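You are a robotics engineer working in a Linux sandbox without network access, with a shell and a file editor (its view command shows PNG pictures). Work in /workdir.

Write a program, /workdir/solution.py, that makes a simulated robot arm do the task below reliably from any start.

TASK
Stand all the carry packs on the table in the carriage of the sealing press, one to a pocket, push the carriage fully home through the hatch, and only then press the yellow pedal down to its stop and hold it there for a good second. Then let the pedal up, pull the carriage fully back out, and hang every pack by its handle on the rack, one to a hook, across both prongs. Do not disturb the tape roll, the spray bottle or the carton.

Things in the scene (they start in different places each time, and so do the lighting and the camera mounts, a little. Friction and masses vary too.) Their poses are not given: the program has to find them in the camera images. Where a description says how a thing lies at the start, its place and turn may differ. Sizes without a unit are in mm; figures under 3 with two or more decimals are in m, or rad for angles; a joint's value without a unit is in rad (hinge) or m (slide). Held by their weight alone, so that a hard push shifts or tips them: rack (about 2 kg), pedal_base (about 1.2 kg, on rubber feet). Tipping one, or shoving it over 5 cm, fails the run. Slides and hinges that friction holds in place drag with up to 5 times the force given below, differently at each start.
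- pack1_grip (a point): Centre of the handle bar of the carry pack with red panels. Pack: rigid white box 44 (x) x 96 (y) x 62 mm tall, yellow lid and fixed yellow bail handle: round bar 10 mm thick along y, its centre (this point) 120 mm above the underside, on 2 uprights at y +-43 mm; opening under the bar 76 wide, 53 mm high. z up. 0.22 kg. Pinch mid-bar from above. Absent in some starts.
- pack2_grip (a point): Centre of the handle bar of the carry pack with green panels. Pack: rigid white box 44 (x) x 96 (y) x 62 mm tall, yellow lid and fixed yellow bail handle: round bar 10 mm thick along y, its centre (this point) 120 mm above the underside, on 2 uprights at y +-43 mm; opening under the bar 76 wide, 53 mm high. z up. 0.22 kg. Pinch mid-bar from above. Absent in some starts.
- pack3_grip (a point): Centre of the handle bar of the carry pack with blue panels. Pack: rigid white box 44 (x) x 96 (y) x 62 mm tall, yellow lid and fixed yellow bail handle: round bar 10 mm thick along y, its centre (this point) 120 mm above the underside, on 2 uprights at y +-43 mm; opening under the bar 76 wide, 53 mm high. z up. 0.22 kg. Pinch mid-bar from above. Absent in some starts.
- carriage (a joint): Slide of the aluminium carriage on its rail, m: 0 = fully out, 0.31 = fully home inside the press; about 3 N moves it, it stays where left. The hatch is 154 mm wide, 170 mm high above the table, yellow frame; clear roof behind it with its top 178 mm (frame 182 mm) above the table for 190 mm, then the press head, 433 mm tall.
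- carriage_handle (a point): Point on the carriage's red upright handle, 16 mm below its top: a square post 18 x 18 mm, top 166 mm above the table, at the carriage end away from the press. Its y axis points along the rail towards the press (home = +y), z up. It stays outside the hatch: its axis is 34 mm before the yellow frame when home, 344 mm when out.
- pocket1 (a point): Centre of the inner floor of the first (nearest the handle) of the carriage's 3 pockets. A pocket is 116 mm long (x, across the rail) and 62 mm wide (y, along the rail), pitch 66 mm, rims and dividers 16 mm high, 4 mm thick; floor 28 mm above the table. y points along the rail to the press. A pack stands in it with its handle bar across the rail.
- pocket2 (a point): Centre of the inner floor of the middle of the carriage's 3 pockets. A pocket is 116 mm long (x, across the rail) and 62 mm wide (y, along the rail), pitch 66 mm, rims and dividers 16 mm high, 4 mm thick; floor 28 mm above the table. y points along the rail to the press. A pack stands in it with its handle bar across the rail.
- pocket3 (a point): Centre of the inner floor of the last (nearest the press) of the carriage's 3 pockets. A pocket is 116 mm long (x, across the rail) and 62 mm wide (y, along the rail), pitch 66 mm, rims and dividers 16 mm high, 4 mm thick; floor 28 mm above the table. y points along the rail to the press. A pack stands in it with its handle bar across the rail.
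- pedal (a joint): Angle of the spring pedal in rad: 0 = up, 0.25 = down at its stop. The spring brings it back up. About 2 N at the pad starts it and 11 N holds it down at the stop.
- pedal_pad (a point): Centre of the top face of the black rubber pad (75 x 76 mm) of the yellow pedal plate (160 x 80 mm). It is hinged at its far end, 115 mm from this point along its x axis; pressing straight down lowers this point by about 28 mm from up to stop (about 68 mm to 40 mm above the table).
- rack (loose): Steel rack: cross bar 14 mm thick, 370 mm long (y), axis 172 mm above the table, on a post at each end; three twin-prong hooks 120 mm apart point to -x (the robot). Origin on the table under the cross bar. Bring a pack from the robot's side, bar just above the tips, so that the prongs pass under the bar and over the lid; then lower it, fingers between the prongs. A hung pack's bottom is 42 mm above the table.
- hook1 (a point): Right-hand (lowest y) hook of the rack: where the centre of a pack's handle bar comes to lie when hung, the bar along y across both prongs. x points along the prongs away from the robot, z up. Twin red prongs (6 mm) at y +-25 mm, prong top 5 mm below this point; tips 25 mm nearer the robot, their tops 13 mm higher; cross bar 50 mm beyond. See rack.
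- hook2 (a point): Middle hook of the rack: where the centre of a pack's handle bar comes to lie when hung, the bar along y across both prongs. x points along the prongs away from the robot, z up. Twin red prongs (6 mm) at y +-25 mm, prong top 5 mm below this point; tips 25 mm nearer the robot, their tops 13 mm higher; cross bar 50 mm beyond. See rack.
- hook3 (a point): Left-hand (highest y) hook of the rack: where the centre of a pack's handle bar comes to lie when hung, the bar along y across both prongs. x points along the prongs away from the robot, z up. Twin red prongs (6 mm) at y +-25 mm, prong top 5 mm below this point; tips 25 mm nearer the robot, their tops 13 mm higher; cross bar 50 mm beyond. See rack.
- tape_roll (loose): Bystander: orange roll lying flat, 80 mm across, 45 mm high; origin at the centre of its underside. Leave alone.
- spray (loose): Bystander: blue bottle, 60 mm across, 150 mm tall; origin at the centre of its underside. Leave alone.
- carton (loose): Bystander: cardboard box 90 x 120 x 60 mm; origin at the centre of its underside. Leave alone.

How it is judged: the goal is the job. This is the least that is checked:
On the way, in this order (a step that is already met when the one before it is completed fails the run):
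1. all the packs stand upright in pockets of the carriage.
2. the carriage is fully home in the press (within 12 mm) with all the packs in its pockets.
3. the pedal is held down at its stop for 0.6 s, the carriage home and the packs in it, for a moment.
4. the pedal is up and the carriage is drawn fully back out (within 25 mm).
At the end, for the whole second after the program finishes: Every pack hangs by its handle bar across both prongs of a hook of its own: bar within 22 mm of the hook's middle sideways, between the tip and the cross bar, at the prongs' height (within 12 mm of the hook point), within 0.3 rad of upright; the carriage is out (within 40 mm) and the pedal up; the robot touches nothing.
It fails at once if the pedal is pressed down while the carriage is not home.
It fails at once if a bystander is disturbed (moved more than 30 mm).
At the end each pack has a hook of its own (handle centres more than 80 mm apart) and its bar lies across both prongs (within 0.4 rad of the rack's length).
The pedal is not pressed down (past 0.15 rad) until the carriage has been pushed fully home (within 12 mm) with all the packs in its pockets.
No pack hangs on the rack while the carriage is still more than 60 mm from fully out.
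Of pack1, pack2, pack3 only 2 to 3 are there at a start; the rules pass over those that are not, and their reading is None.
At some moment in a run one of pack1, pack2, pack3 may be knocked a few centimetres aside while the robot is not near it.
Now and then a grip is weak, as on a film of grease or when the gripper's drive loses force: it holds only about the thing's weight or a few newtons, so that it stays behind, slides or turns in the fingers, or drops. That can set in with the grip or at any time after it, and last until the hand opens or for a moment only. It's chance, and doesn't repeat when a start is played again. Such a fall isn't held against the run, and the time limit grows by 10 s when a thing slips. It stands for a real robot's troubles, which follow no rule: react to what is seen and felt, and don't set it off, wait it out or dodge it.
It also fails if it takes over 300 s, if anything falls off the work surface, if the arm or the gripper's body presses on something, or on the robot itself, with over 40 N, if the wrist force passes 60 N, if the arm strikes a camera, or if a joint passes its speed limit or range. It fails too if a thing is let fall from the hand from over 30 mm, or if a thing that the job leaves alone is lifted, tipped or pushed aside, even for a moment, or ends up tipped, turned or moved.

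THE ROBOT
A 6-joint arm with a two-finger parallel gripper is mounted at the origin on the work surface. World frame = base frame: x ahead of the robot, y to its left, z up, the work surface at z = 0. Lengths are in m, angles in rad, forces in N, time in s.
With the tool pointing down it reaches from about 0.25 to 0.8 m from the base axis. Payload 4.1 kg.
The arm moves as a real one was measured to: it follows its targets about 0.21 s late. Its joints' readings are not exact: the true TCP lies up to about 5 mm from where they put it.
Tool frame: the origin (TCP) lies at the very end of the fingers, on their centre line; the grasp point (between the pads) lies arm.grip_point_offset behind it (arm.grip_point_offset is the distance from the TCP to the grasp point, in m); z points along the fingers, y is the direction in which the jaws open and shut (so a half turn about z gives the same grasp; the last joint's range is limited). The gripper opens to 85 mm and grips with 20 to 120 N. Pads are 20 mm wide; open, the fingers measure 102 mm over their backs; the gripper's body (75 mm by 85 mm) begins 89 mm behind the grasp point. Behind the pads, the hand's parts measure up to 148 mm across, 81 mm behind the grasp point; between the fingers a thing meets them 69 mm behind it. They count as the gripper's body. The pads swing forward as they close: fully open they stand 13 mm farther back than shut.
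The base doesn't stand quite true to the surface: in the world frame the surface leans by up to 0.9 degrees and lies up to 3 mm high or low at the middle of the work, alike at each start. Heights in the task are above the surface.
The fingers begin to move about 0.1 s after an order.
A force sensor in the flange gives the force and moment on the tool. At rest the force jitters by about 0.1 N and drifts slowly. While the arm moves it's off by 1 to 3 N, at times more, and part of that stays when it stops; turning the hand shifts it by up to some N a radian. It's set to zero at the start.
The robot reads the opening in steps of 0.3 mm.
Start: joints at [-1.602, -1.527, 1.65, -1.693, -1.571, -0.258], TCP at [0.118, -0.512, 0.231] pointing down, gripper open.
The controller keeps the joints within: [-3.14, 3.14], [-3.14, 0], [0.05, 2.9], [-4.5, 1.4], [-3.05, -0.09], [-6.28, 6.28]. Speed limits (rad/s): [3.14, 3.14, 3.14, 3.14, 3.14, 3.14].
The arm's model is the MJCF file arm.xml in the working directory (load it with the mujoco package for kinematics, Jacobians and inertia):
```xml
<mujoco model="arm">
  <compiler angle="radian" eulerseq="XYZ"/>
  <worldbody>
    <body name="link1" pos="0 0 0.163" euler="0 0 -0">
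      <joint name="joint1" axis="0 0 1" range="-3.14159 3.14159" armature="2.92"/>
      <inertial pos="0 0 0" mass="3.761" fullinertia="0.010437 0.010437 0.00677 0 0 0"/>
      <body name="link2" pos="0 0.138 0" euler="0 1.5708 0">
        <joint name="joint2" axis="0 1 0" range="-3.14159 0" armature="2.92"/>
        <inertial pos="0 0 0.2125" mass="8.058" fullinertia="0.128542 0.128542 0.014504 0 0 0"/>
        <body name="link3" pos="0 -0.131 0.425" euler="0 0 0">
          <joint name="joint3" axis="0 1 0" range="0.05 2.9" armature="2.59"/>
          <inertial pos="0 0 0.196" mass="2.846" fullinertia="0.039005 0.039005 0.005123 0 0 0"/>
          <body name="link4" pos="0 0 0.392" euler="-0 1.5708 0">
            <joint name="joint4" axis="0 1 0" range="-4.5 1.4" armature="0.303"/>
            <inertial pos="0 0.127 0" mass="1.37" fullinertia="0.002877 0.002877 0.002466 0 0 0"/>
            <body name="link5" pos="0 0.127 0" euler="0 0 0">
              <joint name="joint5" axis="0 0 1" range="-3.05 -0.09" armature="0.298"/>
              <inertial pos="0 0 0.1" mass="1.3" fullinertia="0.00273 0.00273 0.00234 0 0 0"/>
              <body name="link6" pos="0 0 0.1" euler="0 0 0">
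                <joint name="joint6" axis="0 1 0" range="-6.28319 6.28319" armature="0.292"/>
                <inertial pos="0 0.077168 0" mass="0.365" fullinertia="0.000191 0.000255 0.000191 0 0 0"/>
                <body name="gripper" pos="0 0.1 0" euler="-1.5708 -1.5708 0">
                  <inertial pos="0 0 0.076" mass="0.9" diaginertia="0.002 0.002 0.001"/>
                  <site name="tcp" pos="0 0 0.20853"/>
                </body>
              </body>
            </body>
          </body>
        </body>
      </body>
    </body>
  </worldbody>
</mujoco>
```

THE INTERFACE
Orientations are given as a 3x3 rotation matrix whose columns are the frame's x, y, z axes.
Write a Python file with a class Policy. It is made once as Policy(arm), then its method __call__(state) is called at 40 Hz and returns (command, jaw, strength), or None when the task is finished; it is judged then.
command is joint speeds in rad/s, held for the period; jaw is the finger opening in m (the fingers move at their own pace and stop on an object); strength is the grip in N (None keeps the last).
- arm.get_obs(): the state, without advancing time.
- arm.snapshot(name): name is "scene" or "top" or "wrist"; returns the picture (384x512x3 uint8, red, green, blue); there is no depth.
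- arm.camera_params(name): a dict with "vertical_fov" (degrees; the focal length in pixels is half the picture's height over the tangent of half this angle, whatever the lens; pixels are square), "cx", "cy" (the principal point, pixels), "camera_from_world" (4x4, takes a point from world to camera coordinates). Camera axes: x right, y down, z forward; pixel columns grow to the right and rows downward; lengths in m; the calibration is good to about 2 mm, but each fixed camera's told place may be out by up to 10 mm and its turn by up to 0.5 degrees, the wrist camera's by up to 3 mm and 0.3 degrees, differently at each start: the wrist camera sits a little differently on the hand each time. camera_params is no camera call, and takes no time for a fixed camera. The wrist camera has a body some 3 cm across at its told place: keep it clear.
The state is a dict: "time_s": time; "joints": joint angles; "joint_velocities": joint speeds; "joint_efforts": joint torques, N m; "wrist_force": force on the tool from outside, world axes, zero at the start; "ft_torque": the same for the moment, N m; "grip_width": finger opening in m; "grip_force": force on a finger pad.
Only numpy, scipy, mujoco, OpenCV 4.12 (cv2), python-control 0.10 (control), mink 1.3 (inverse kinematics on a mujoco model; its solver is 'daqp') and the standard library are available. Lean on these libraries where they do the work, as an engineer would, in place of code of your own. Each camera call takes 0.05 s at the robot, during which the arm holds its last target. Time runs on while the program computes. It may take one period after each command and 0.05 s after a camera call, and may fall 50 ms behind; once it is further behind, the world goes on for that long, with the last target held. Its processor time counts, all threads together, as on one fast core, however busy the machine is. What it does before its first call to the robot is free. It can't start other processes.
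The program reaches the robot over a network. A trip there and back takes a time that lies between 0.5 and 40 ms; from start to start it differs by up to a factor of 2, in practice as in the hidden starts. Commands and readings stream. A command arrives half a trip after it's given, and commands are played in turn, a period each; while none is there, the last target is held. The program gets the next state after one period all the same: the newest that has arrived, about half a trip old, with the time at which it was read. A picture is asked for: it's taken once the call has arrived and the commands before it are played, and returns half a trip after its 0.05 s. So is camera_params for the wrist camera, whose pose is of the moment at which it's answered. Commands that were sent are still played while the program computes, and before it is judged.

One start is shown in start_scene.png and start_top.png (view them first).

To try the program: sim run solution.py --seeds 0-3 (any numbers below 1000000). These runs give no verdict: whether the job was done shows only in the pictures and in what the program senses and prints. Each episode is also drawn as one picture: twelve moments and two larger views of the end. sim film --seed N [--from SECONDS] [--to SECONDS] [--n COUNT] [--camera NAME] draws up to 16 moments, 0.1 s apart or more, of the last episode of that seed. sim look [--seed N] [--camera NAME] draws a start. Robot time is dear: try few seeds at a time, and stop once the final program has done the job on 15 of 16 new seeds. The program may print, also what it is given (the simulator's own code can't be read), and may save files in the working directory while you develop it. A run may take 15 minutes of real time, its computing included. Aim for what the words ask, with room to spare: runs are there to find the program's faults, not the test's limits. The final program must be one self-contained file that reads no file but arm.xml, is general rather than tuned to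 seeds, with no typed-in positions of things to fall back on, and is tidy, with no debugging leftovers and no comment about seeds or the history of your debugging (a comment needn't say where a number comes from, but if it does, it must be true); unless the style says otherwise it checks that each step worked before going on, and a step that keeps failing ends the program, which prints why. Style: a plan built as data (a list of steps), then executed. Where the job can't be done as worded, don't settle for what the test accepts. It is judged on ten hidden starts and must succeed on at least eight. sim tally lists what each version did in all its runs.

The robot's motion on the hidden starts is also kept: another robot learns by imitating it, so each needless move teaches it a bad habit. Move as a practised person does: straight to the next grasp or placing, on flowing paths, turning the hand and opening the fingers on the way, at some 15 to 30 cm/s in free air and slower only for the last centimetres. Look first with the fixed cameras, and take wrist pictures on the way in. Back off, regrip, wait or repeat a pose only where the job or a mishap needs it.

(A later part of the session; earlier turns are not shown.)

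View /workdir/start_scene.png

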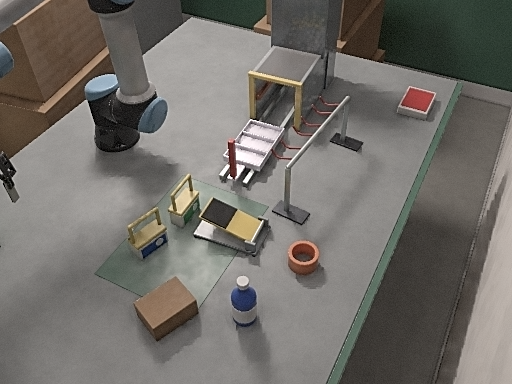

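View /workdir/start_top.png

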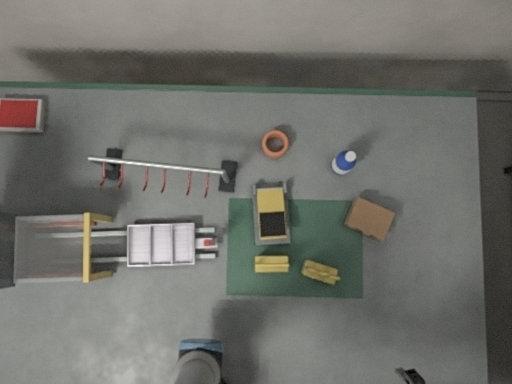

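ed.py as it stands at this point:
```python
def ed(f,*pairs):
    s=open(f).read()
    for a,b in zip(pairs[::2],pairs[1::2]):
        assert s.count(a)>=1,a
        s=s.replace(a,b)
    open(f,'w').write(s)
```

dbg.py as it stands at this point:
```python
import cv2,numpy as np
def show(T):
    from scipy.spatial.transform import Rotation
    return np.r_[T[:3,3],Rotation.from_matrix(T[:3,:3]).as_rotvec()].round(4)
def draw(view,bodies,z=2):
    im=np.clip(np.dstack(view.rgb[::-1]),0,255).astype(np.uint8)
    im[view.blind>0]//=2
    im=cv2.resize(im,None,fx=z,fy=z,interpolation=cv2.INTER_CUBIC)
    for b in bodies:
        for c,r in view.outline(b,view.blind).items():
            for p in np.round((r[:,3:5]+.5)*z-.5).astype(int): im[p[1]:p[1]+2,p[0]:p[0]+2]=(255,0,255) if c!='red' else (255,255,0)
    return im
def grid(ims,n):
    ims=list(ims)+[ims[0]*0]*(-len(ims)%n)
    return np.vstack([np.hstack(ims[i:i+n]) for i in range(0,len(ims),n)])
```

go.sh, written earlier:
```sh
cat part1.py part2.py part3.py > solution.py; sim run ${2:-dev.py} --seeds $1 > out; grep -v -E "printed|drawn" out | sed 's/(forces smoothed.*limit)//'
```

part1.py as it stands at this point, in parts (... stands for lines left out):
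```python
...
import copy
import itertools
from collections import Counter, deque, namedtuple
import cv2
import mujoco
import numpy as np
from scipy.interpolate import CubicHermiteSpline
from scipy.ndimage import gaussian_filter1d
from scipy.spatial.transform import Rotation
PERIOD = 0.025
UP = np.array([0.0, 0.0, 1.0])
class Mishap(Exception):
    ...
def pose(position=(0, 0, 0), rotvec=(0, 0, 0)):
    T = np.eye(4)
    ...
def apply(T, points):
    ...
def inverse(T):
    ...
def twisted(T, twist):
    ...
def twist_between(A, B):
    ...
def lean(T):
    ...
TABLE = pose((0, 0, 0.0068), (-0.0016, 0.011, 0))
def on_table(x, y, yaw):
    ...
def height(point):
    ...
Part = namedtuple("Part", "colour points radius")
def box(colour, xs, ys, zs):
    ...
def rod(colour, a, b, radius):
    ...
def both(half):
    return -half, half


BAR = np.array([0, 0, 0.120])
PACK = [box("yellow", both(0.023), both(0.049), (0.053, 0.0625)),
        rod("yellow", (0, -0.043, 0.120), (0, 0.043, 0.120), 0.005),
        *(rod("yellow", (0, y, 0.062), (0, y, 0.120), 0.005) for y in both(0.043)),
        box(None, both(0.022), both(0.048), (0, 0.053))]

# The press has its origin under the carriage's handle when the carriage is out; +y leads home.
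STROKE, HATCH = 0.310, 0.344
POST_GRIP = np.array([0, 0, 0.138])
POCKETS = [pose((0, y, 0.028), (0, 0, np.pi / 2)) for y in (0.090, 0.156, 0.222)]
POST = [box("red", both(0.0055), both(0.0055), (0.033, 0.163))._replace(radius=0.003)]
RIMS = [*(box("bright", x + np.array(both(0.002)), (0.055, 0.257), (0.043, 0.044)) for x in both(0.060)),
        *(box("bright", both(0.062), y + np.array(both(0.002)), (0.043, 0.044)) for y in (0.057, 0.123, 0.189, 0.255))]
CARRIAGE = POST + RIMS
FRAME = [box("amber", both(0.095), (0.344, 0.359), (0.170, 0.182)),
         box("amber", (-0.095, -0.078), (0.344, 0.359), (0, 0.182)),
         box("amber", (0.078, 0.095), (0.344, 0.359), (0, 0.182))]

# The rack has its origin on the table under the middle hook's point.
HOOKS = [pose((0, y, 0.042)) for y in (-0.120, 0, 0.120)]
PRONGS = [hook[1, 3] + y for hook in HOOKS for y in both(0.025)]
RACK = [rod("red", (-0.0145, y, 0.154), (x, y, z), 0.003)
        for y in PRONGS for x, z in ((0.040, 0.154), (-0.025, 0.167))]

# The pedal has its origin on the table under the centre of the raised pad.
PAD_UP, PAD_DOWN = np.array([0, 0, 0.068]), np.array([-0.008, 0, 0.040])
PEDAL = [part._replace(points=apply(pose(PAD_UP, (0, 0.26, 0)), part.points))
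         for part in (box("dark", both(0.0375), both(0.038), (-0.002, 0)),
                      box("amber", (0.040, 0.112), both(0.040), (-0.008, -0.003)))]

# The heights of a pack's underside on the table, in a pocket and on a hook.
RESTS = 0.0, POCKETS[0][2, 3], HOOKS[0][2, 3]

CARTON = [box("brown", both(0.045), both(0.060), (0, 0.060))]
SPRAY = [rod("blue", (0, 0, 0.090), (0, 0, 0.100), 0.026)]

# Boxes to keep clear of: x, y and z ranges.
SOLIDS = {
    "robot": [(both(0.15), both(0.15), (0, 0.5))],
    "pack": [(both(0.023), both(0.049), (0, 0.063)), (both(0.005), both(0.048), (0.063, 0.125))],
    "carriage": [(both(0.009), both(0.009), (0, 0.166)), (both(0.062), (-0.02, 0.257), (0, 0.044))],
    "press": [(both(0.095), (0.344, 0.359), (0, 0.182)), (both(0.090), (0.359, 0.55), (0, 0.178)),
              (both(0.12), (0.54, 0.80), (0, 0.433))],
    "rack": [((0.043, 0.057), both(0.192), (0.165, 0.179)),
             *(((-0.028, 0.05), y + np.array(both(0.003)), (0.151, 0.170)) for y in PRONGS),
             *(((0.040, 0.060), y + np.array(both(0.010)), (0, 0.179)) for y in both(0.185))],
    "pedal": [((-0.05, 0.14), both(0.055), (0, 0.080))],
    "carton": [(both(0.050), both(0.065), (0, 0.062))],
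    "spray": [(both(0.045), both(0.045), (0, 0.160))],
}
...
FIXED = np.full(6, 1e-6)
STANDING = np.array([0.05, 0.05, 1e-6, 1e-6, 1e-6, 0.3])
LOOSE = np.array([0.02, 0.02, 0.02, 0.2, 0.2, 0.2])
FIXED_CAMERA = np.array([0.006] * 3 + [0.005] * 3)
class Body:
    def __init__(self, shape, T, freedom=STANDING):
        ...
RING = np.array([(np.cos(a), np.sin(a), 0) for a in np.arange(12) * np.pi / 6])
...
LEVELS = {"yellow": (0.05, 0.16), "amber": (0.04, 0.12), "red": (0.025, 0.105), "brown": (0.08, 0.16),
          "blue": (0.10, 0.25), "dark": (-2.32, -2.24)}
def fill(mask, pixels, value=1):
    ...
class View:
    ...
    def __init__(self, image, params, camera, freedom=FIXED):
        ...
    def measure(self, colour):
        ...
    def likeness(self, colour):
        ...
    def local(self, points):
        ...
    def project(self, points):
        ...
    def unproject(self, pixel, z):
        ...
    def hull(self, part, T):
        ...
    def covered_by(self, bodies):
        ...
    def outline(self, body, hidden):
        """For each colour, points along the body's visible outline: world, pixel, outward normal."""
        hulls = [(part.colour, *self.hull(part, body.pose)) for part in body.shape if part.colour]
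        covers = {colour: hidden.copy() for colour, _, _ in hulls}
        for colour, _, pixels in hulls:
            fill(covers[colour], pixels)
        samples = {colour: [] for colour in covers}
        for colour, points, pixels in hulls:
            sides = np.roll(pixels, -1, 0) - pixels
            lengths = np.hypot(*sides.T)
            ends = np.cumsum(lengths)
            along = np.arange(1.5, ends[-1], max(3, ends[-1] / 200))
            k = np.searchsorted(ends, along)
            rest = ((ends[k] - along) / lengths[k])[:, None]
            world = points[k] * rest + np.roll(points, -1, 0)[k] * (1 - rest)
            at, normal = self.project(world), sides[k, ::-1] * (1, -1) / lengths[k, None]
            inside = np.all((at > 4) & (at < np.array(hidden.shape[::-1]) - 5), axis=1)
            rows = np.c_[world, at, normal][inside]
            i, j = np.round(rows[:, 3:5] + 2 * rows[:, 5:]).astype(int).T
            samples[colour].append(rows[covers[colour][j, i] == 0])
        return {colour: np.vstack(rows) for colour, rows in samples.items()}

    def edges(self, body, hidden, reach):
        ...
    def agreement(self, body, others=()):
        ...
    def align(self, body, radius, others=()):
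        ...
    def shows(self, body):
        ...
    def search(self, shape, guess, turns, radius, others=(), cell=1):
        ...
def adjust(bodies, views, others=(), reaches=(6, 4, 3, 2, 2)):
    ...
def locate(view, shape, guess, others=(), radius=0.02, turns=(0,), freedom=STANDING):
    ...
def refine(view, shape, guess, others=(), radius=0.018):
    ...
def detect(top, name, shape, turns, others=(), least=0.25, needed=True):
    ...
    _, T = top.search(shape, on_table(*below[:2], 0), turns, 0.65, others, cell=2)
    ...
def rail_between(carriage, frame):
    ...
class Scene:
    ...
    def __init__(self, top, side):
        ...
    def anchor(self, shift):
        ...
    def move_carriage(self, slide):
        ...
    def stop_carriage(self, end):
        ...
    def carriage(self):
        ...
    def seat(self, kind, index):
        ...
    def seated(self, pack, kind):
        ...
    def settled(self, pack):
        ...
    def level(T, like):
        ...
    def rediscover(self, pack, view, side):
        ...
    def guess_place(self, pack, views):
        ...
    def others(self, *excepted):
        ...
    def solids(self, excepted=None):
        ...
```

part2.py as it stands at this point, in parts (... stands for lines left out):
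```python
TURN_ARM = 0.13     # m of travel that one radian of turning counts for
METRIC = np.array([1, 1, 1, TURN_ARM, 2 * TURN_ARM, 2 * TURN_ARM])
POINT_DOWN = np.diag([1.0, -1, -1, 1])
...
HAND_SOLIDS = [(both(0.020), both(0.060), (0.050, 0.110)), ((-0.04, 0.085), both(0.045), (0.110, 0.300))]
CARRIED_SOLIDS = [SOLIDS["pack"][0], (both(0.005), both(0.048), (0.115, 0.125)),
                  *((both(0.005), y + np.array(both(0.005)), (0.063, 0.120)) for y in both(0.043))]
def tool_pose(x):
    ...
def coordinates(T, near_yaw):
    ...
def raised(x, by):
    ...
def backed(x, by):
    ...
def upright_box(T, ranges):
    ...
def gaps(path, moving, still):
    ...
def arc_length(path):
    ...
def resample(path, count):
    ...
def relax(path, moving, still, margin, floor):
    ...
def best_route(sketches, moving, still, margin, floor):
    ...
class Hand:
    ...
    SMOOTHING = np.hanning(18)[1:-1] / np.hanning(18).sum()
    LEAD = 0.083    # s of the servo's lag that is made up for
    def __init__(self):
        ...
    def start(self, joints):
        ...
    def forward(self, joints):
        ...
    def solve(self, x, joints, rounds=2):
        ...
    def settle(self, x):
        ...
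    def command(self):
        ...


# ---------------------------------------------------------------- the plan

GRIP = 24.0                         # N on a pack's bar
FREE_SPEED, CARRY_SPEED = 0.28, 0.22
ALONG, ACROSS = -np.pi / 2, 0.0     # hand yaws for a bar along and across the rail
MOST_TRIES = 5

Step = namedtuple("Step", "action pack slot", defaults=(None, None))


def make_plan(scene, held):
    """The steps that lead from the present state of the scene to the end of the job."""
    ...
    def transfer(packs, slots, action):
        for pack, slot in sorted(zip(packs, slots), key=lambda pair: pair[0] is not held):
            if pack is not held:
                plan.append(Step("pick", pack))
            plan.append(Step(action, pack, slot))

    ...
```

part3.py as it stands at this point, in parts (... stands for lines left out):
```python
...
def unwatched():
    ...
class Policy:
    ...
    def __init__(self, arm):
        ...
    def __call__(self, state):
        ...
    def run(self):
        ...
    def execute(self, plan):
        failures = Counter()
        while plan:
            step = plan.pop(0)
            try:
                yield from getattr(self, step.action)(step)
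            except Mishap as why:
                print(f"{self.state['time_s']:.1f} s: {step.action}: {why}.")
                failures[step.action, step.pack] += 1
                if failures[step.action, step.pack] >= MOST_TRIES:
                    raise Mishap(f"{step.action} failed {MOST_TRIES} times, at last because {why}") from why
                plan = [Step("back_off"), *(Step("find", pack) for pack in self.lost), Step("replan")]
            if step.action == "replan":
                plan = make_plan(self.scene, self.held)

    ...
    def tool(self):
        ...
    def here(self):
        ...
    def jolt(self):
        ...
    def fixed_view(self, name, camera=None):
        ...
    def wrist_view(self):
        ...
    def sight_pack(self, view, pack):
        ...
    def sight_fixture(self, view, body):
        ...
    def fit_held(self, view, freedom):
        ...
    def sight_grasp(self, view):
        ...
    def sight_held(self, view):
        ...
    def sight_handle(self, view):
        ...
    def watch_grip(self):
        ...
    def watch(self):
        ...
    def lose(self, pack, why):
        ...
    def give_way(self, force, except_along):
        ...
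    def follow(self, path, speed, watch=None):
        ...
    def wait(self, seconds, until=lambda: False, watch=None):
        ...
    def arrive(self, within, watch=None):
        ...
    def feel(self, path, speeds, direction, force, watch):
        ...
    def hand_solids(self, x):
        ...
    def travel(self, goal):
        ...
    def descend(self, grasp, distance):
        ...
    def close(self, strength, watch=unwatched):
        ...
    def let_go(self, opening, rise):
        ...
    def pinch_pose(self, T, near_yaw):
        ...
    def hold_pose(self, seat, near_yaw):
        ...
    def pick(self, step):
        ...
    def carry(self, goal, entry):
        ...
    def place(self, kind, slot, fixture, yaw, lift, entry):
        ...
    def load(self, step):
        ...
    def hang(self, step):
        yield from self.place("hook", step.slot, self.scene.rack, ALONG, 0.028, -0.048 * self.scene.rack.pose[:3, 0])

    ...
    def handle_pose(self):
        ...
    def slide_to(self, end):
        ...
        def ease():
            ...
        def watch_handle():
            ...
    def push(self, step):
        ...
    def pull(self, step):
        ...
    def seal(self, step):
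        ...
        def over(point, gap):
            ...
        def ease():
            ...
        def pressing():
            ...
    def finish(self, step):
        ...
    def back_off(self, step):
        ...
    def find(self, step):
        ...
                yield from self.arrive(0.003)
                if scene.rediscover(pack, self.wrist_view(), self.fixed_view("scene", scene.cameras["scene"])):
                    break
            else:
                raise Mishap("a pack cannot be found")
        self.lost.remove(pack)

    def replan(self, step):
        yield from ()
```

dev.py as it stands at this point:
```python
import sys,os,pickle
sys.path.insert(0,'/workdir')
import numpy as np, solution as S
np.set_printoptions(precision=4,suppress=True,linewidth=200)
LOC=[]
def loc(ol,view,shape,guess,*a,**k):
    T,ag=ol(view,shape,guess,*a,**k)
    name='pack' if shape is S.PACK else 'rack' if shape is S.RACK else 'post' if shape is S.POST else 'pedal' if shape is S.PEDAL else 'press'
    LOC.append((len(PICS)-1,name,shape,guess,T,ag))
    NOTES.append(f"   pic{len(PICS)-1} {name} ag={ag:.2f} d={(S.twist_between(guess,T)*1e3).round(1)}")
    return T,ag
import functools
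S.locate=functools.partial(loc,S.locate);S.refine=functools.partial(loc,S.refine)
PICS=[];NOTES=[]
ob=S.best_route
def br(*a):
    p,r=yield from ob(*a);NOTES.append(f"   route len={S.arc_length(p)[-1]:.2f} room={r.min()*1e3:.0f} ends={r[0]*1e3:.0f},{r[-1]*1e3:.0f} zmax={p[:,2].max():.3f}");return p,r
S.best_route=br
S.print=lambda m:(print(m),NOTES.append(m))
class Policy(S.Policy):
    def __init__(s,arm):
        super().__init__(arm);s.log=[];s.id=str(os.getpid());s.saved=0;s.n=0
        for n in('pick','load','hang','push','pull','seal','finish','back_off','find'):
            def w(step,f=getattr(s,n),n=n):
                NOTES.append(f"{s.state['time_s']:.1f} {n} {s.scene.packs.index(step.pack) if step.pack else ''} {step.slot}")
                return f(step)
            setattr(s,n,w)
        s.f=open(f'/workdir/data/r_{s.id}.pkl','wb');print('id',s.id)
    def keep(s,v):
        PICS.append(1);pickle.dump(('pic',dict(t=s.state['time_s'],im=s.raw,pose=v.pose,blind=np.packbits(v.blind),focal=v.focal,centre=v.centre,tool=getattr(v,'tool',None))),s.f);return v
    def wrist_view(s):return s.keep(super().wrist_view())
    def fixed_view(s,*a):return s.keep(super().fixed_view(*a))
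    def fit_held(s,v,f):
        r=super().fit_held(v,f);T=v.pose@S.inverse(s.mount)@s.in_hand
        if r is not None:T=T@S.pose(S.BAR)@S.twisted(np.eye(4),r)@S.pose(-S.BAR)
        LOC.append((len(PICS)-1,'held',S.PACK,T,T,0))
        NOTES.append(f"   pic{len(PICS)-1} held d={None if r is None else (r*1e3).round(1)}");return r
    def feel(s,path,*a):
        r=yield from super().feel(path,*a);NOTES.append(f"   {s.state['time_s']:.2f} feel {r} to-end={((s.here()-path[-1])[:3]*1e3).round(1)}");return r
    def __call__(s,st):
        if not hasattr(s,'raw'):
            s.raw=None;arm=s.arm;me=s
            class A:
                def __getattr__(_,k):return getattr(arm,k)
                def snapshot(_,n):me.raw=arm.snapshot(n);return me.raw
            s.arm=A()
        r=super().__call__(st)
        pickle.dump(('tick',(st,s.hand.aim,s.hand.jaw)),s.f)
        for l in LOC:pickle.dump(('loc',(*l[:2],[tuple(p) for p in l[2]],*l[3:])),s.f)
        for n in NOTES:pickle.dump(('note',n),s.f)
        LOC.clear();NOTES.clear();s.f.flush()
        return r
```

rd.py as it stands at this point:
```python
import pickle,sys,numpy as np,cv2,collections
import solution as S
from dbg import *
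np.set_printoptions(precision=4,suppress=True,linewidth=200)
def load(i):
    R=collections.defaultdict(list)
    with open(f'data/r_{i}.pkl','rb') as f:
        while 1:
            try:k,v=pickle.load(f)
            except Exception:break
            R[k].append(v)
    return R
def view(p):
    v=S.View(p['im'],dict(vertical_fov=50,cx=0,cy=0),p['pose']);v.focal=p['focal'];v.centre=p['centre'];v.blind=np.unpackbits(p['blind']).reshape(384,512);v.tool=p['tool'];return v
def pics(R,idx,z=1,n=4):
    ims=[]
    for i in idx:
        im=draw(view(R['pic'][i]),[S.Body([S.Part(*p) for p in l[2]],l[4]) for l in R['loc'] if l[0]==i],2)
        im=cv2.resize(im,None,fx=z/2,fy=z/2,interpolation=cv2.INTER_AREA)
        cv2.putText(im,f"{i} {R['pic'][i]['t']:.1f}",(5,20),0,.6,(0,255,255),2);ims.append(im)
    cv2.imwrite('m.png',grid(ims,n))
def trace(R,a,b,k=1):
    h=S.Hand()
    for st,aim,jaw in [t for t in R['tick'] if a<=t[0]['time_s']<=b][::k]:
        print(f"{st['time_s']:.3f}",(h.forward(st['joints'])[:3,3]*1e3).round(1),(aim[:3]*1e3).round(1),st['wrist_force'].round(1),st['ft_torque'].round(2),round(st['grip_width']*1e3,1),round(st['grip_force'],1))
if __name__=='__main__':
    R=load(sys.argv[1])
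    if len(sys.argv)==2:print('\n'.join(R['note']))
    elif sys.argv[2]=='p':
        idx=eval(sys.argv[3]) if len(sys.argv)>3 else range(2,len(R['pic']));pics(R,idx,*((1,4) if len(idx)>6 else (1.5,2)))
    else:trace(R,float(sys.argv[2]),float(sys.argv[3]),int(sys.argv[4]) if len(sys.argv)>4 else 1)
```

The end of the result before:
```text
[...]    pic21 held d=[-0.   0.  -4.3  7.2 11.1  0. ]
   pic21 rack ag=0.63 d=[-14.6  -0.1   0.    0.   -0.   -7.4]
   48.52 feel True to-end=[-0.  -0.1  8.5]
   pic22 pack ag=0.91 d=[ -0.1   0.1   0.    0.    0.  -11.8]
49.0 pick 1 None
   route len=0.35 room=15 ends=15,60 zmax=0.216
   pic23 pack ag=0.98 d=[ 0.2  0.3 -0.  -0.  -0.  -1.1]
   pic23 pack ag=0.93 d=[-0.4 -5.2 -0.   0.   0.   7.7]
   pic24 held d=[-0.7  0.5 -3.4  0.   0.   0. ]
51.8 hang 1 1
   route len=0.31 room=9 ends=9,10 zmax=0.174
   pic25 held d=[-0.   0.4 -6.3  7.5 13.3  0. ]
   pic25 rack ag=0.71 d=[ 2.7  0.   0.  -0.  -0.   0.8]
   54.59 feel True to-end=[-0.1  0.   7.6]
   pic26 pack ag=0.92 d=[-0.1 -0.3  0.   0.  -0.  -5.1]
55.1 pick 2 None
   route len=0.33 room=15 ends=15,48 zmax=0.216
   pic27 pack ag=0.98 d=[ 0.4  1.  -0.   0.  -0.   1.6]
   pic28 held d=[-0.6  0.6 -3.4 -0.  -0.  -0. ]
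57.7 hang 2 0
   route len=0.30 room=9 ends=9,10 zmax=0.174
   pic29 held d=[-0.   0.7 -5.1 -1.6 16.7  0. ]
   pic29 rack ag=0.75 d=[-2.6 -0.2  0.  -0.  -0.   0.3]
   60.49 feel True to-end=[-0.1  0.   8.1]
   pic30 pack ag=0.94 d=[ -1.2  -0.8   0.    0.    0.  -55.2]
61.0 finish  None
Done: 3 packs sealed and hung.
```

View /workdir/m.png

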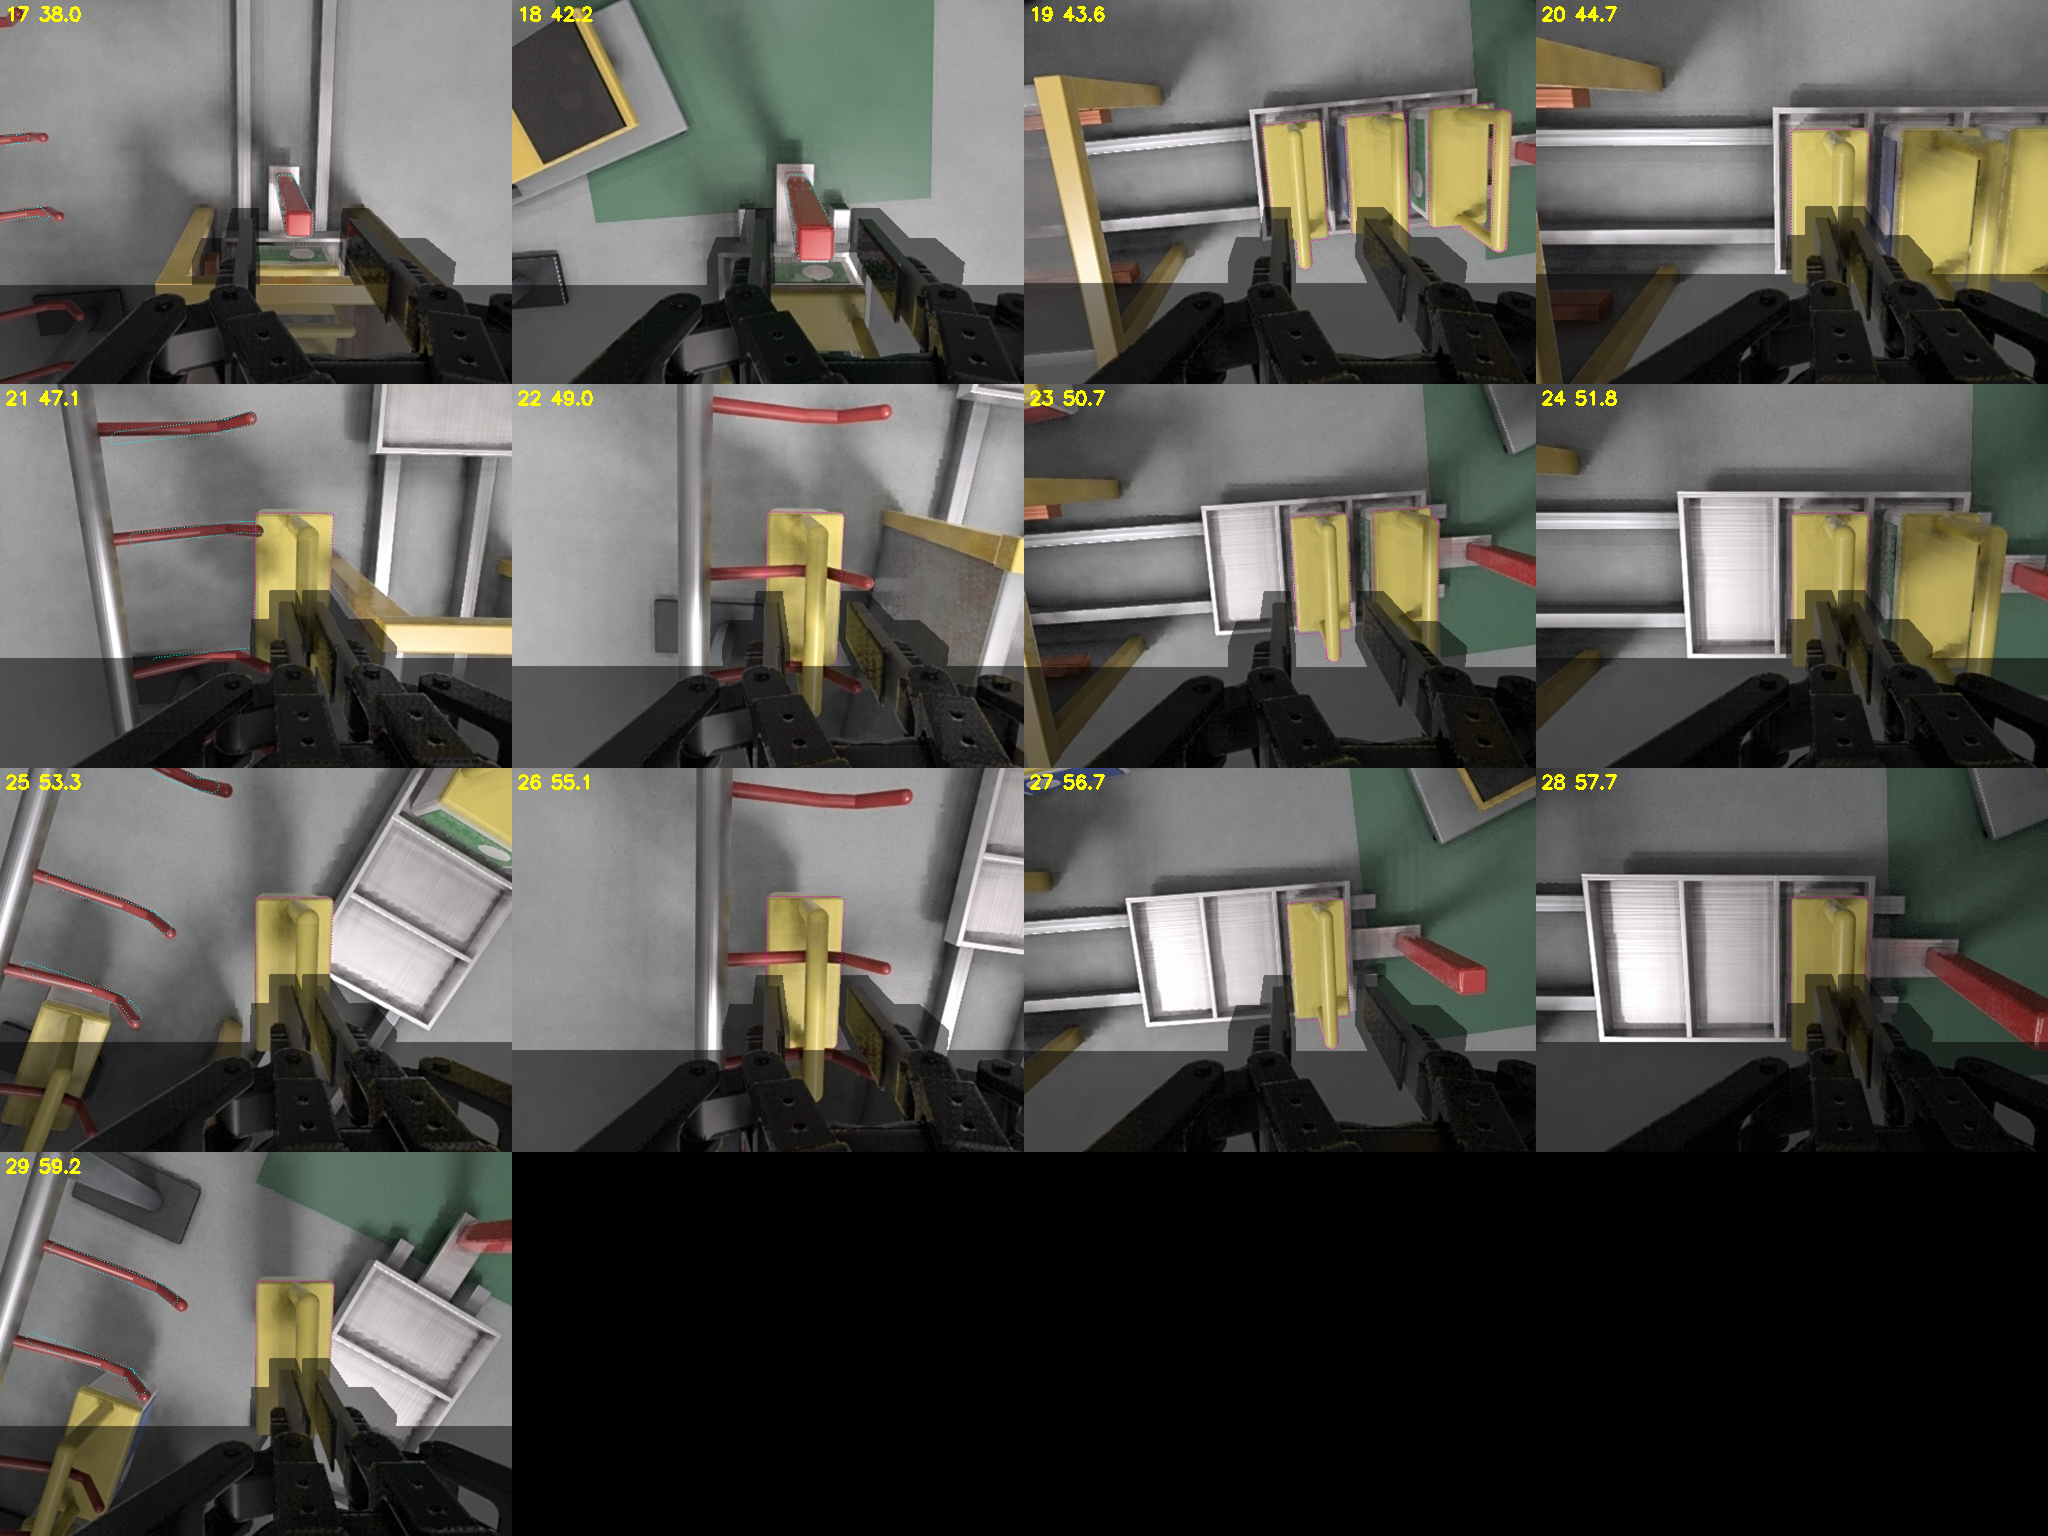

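```bash
cd /workdir; cat > t5.py <<'E'
from rd import *
P=dict(tx=-.025,tz=.167,kx=-.0145,kz=.154,bx=.02,rx=.04,rz=.166,r=.003)
def shp(P):
    n=[(P['tx'],P['tz']),(P['kx'],P['kz']),(P['bx'],P['kz']),(P['rx'],P['rz'])]
    return [S.rod('red',(a[0],y,a[1]),(b[0],y,b[1]),P['r']) for y in S.PRONGS for a,b in zip(n,n[1:])]
items=[]
for i in '30006 30007 30008 30009'.split():
  R=load(i);L=[l for l in R['loc'] if l[1]=='rack']
  for l in L:
    for k in ([l[0]] if l not in L[-3:] else [l[0],l[0]+1]) if 0 else [l[0]]+([l[0]+1] if l[0]>=L[-3][0] else []):
      v=view(R['pic'][k]);oth=[S.Body(S.PACK,m[4]) for m in R['loc'] if m[0]==k and m[1] in('held','pack')]
      v.blind=v.covered_by(oth)
      items.append([i,k,v,L[-1][4]])
def fit(sh,it,reaches=(3,3),z=1e-6):
    b=S.Body(sh,it[3],np.array([.02,.02,z,1e-6,1e-6,.01]));S.adjust([b],[it[2]],reaches=reaches);return b
for it in items:it[3]=fit(shp(P),it,(8,6,4,3,3)).pose
def cost(P,upd=False):
    sh=shp(P);c=[]
    for it in items[::2]:
        b=fit(sh,it);_,_,o,w=it[2].edges(b,it[2].blind,4);c+=list(np.where(w>.1,np.log1p(o**2),2))
        if upd:it[3]=b.pose
    return np.mean(c)
for st in(.003,.002,.002,.001,.001):
    for k in('tz','kx','kz','bx','rx','rz'):
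        s=st*(2 if k=='bx' else 1)
        c=[cost({**P,k:P[k]+d*s}) for d in(-1,0,1)];P[k]+=(np.argmin(c)-1)*s;cost(P,True)
    print(round(cost(P),3),{k:round(float(v),4) for k,v in P.items()})
ims=[];ref={}
for it in items:
    b=fit(shp(P),it,(6,4,3,3));b2=fit(shp(P),it,(6,4,3,3),.01);ref.setdefault(it[0],b.pose)
    print(it[0],it[1],round(it[2].agreement(b),2),(S.twist_between(ref[it[0]],b.pose)*1e3).round(1)[[0,1,5]],(S.twist_between(ref[it[0]],b2.pose)*1e3).round(1)[[0,1,2,5]]);ims.append(draw(it[2],[b],2)[:600,:800])
cv2.imwrite('m.png',grid(ims[1:5]+ims[8:10],2))
E
time OMP_NUM_THREADS=1 python t5.py
```

View /workdir/m.png

```text
0.529 {'tx': -0.025, 'tz': 0.17, 'kx': -0.0115, 'kz': 0.157, 'bx': 0.014, 'rx': 0.037, 'rz': 0.169, 'r': 0.003}
0.402 {'tx': -0.025, 'tz': 0.172, 'kx': -0.0115, 'kz': 0.157, 'bx': 0.01, 'rx': 0.039, 'rz': 0.169, 'r': 0.003}
0.332 {'tx': -0.025, 'tz': 0.174, 'kx': -0.0115, 'kz': 0.157, 'bx': 0.01, 'rx': 0.041, 'rz': 0.169, 'r': 0.003}
0.288 {'tx': -0.025, 'tz': 0.173, 'kx': -0.0105, 'kz': 0.156, 'bx': 0.008, 'rx': 0.041, 'rz': 0.169, 'r': 0.003}
0.285 {'tx': -0.025, 'tz': 0.173, 'kx': -0.0105, 'kz': 0.156, 'bx': 0.008, 'rx': 0.041, 'rz': 0.17, 'r': 0.003}
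30006 17 0.99 [0. 0. 0.] [-0.2 -0.   0.4 -0.8]
30006 21 0.99 [-0.7  0.6 -0.8] [-0.6  0.6 -0.7 -0.9]
30006 22 1.0 [-1.3  0.7 -2. ] [-1.4  0.7 -0.3 -1.7]
30006 25 0.99 [-0.2 -0.3  5.9] [ 0.1 -0.2 -0.5  7.5]
30006 26 1.0 [-0.7  0.7 -2.1] [-0.7  0.7 -0.1 -2.2]
30006 29 0.98 [-0.6 -0.4 11.4] [-0.5 -0.3 -0.6 11.4]
30006 30 1.0 [ 0.1  0.8 -4.5] [ 0.1  1.  -1.  -5. ]
30007 21 1.0 [0. 0. 0.] [ 0.1  0.1 -0.4  0.5]
30007 22 1.0 [-1.6  1.8  5.7] [-1.8  1.9 -0.8  5.6]
30007 25 1.0 [-2.4  1.4  9.5] [-2.1  1.6 -0.7  9.1]
30007 26 0.92 [-2.1  2.   6.7] [-2.2  2.  -0.8  6.3]
30007 29 0.98 [-2.5  1.4 10.1] [-2.   1.8 -1.4 10.3]
30007 30 0.93 [-2.7  2.   6.6] [-2.9  2.  -0.5  6.5]
30008 21 0.99 [0. 0. 0.] [-0.1 -0.1  0.8 -1.4]
30008 22 1.0 [-0.9  0.8 -6.4] [-0.8  0.8  0.4 -6. ]
30008 25 1.0 [-0.6  0.2  0.7] [-0.9  0.   0.8  0.1]
30008 26 0.94 [-2.   0.6 -3.4] [-1.9  0.7  0.9 -3.4]
30008 29 1.0 [-1.1 -0.7 -9. ] [-1.2 -0.8  0.3 -9.2]
30008 30 0.93 [-3.1  0.6 -2.8] [-3.1  0.6  0.1 -2.8]
30009 17 0.96 [0. 0. 0.] [ 0.6  0.  -0.7  0.8]
30009 21 1.0 [  0.   -1.5 -10.8] [  0.   -1.5   0.  -10.8]
30009 22 0.82 [-0.1 -0.7 12.8] [ -2.6   1.6 -10.5   7.1]
30009 25 0.99 [-0.6 -1.6 -9.7] [ -0.6  -1.5  -0.2 -10. ]
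30009 26 0.8 [  0.5  -0.4 -16. ] [  0.1  -0.4   1.1 -14. ]
30009 29 0.99 [ -1.5  -2.7 -20.7] [ -1.1  -2.3  -1.3 -20.3]
30009 30 0.81 [ -1.3  -0.4 -14.5] [ -1.3  -0.5  -0.2 -15. ]

real	0m11.758s
user	0m11.639s
sys	0m0.160s
```

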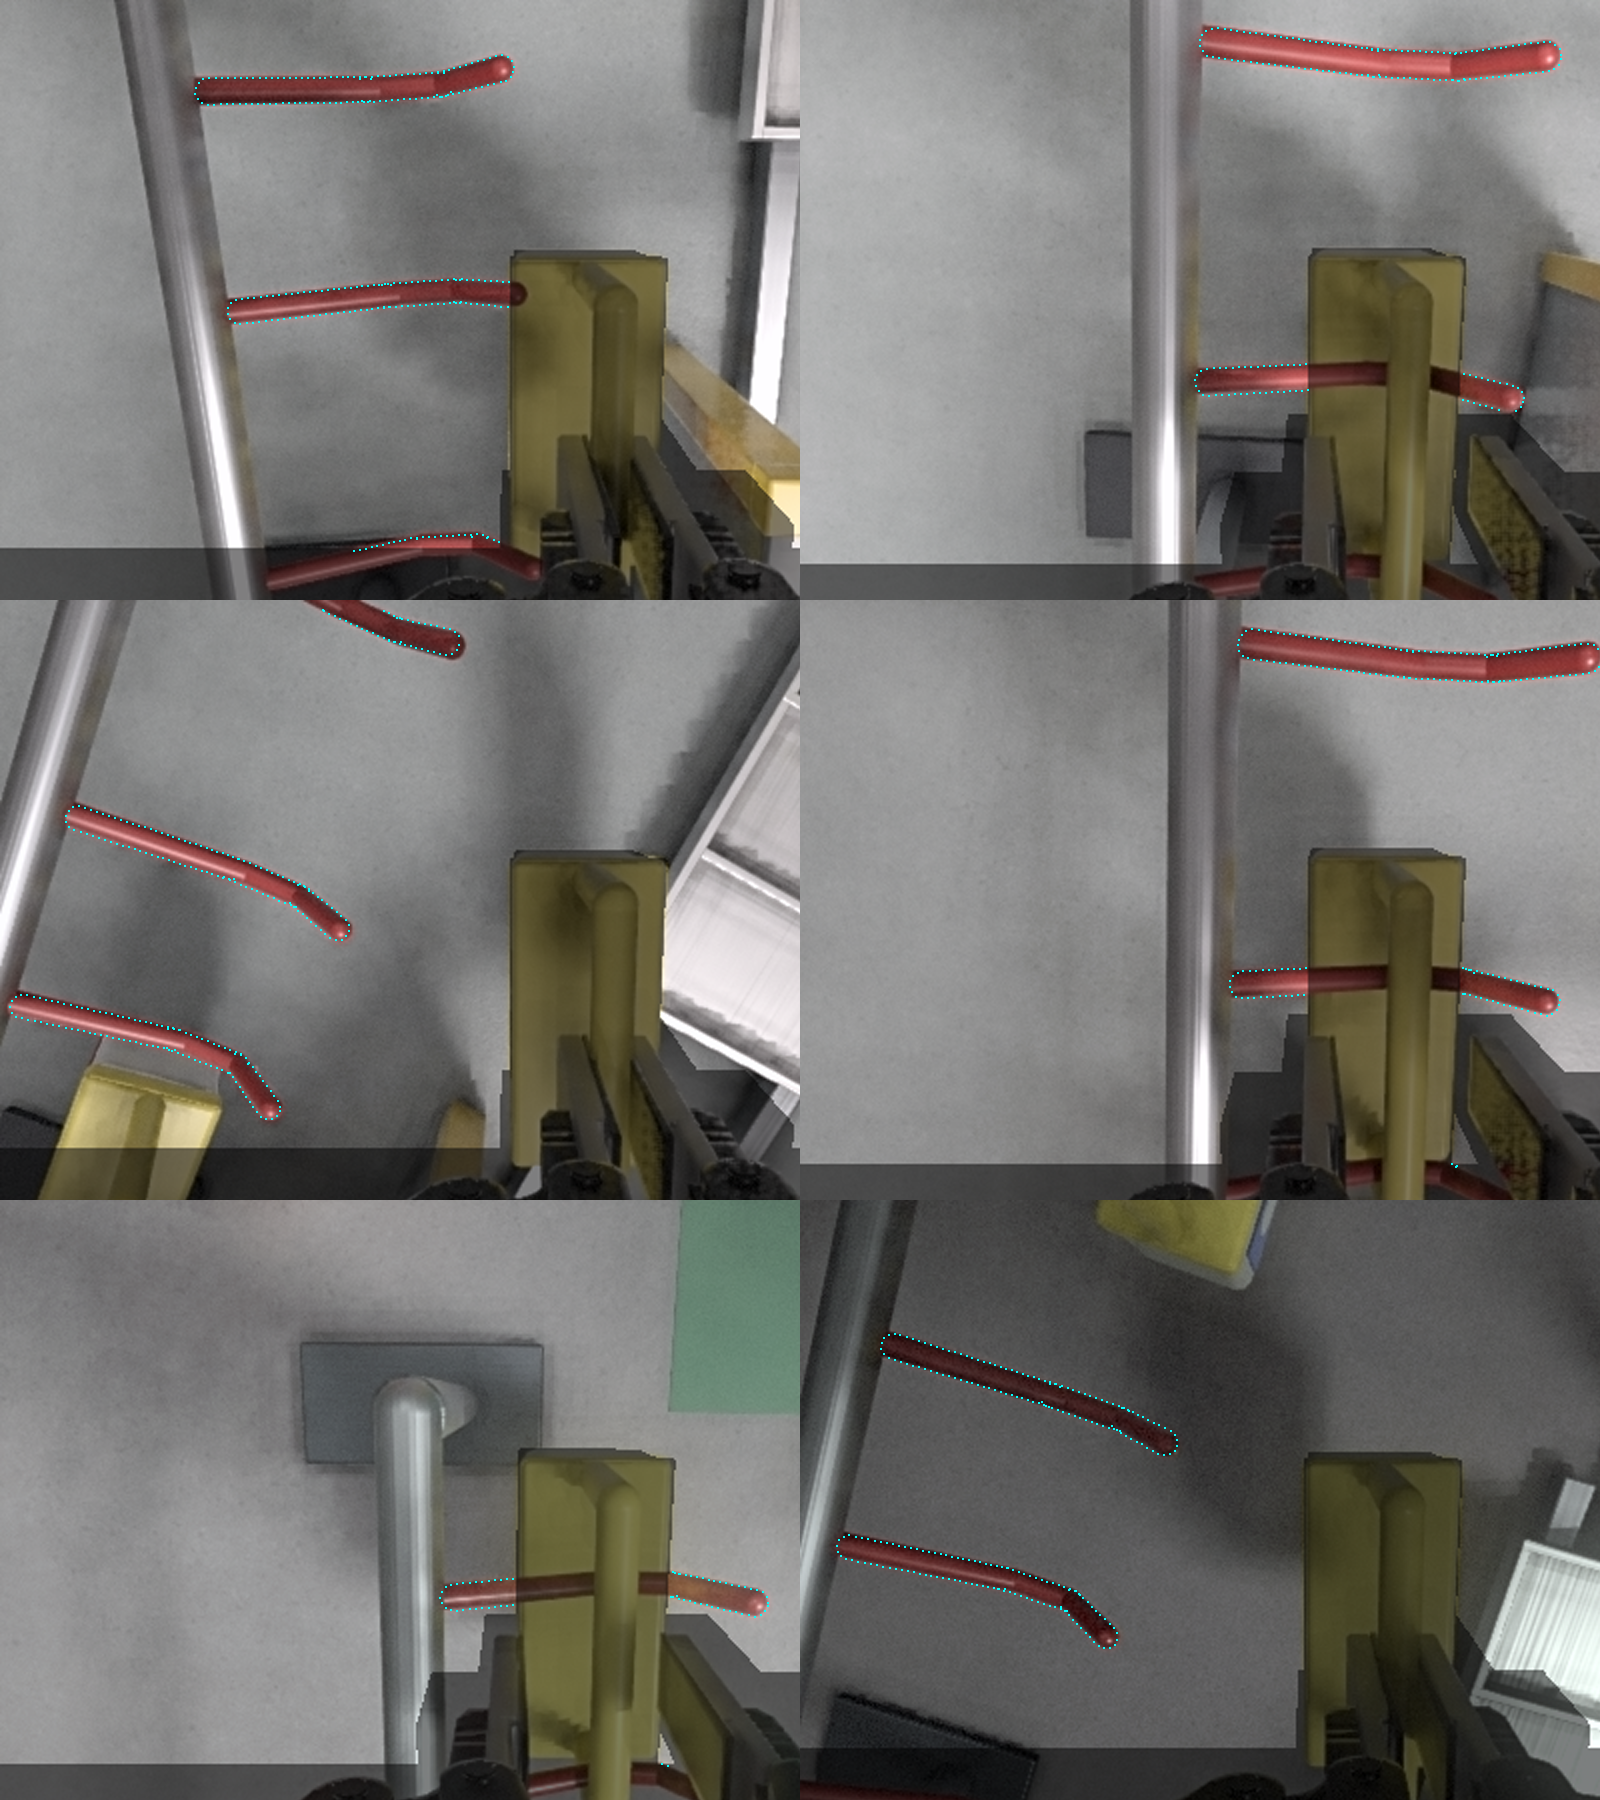

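```bash
cd /workdir; python - <<'E'
from ed import ed
ed('part1.py','''RACK = [rod("red", (-0.0145, y, 0.154), (x, y, z), 0.003)
        for y in PRONGS for x, z in ((0.040, 0.154), (-0.025, 0.167))]''','''PRONG_BENDS = (-0.025, 0.172), (-0.010, 0.155), (0.008, 0.155), (0.041, 0.169)
RACK = [rod("red", (x0, y, z0), (x1, y, z1), 0.003)
        for y in PRONGS for (x0, z0), (x1, z1) in itertools.pairwise(PRONG_BENDS)]''','(0.151, 0.170)','(0.152, 0.175)',
'''        covers = {colour: hidden.copy() for colour, _, _ in hulls}
''','''        eye = apply(inverse(body.pose), self.pose[:3, 3])
        for part in body.shape:
            if not part.colour and eye[2] < part.points[:, 2].max():
                hidden = hidden.copy()
                fill(hidden, self.hull(part, body.pose)[1])
        covers = {colour: hidden.copy() for colour, _, _ in hulls}
''','(both(0.090), (0.359','(both(0.091), (0.359')
ed('part2.py','''                plan.append(Step("pick", pack))''','''                plan.append(Step("pick", pack))''','''    plan = []

''','''    plan = [Step("stand", pack) for pack in todo if pack is not held and lean(pack.pose) > MOST_LEAN]

''','MOST_TRIES = 5','''MOST_LEAN = 0.55                    # rad; a pack that leans more is stood up before it is picked
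MOST_TRIES = 5''')
ed('part3.py','ALONG, 0.028,','ALONG, 0.033,','''    def replan(self, step):''','''    def stand(self, step):
        """Pinch a fallen pack's handle lightly, so that it can turn, and swing the pack up over its lowest edge."""
        pack, hand = step.pack, self.hand
        hand.jaw = 0.034
        yield from self.travel(backed(self.swing(pack)[0], 0.09))
        yield from self.arrive(0.004)
        if not self.sight_pack(self.wrist_view(), pack):
            self.lose(pack, "the fallen pack is not where it was")
        path, pack.pose = self.swing(pack), pack.pose
        yield from self.descend(path[0], 0.07)
        yield from self.arrive(0.002)
        self.lost.append(pack)
        hand.jaw, hand.strength = 0.0092, 20
        yield from self.wait(0.5, watch=unwatched)
        self.touched_at = self.state["time_s"]
        yield from self.follow(path, 0.10)
        yield from self.arrive(0.003)
        pack.pose = self.scene.level(self.tool() @ POINT_DOWN @ pose(-BAR, (0, 0, np.pi / 2)), TABLE)
        yield from self.let_go(0.050, 0.06)
        yield from self.wait(0.4)
        yield from self.find(step)
        if lean(pack.pose) > MOST_LEAN:
            raise Mishap("the pack fell over again")

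    def swing(self, pack):
        """The hand's path for standing a fallen pack up."""
        T = pack.pose
        on_end = abs(T[2, 1]) > 0.7
        grip = apply(T, BAR + (0, 0.043 * np.sign(T[2, 1]), -0.008) if on_end else BAR)
        rod_axis = T[:2, 2] if on_end else T[:2, 1]
        yaw = np.arctan2(rod_axis[1], rod_axis[0])
        yaw = (yaw + 0.8 + np.pi / 2) % np.pi - np.pi / 2 - 0.8
        depth = np.clip(height(grip) - 0.006, 0.004, self.arm.grip_point_offset)
        start = tool_pose(np.r_[grip - depth * UP, yaw, 0, 0])
        base = apply(T, PACK[-1].points[::2])
        edge = base[np.argsort(base[:, 2])[:2]].mean(axis=0)
        axis = np.cross(T[:3, 2], UP) / np.sin(lean(T))
        path = []
        for share in np.linspace(0, 1, 12):
            point = edge + apply(pose(rotvec=share * lean(T) * axis), grip - edge) + 0.004 * share * UP
            path.append(coordinates(pose(point, 0.45 * share * axis) @ pose(-grip) @ start, yaw))
        return path

    def replan(self, step):''','''            if step.action == "replan":''','''            if step.action in ("replan", "stand") and not self.lost and (not plan or plan[0].action != "back_off"):''')
ed('dev.py',"'back_off','find')","'back_off','find','stand')")
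E
cat > drop.py <<'E'
import sys,os;sys.path.insert(0,'/workdir')
import dev,numpy as np,solution as S
from dbg import show
class Policy(dev.Policy):
    """Lets packs slide out of the fingers at random moments."""
    rng=np.random.default_rng();due=None;was=None;left=int(os.environ.get('N',4))
    def __call__(s,st):
        r=super().__call__(st)
        if r is None:return r
        t=st['time_s']
        if s.held is not s.was:
            s.was=s.held;s.due=None
            if s.held and s.left and s.rng.random()<.7:
                far=np.linalg.norm(s.scene.seat('hook' if s.scene.sealed else 'pocket',1)[:2,3]-s.held.pose[:2,3])
                s.due=t+.9+far/.2*s.rng.uniform(.0 if s.scene.sealed else .5,1.1)+s.rng.uniform(0,.5)
        if s.due and s.due<t<s.due+.25:
            if t<s.due+.025:s.left-=1;dev.NOTES.append(f'{t:.1f} DROP')
            return r[0],.0115,r[2]
        return r
E
cat >> dev.py <<'E'
of=S.Scene.rediscover
def red(s,pack,*a):
    r=of(s,pack,*a)
    from dbg import show
    NOTES.append(f"   REDISCOVER {r} lean={S.lean(pack.pose):.2f} {pack.pose[:3,3].round(3)} u={pack.pose[:3,2].round(2)}");LOC.append((len(PICS)-1-(a[1] is not None),'found',S.PACK,pack.pose,pack.pose,0));return r
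S.Scene.rediscover=red
E
sed -i "s/if l\[0\]==i\],2)/if l[0]==i and (l[1]=='found' or not any(m[0]==i and m[1]=='found' for m in R['loc']))],2)/" rd.py
sh go.sh 20-23 drop.py
```

```text
seed 20: ran (43.0 s, 0.82 s of it while the program computed)
  peaks : {'wrist_N': 35.31, 'joint_speed': 0.22}
    id 5211
    6.8 s: load: the pack slipped from the fingers.
    14.5 s: load: the hand met something.
    14.7 s: back_off: the pack slipped from the fingers.
    27.9 s: load: the pack slipped from the fingers.
    34.0 s: load: the pack did not come down in its pocket.
    36.5 s: load: the pack did not come down in its pocket.
    39.1 s: load: the pack did not come down in its pocket.
    41.7 s: load: the pack did not come down in its pocket.
    Stopped: load failed 5 times, at last because the pack did not come down in its pocket.
seed 21: stopped at 9.79 s: the force at the wrist passed 60 N (9.79 s, 0.65 s of it while the program computed)
  peaks : {'wrist_N': 67.8, 'joint_speed': 0.29}
    id 5210
    6.5 s: load: the pack slipped from the fingers.
    9.7 s: stand: the hand met something.
seed 22: ran (55.17 s, 0.88 s of it while the program computed)
  peaks : {'wrist_N': 50.0, 'joint_speed': 0.56}
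    id 5214
    6.2 s: load: the pack slipped from the fingers.
    20.2 s: load: the pack did not come down in its pocket.
    20.3 s: back_off: the pack slipped from the fingers.
    48.7 s: hang: the pack slipped from the fingers.
    52.4 s: hang: the pack slipped from the fingers.
    Done: 2 packs sealed and hung.
seed 23: ran (70.58 s, 0.99 s of it while the program computed)
  peaks : {'wrist_N': 59.81, 'joint_speed': 0.54}
    id 5217
    6.5 s: load: the pack slipped from the fingers.
    13.0 s: load: the pack did not come down in its pocket.
    21.9 s: load: the pack did not come down in its pocket.
    32.6 s: load: the pack did not come down in its pocket.
    32.6 s: back_off: the pack slipped from the fingers.
    33.0 s: back_off: the hand met something.
    33.0 s: back_off: the hand met something.
    33.0 s: back_off: the hand met something.
    Done: 3 packs sealed and hung.
4 run
```

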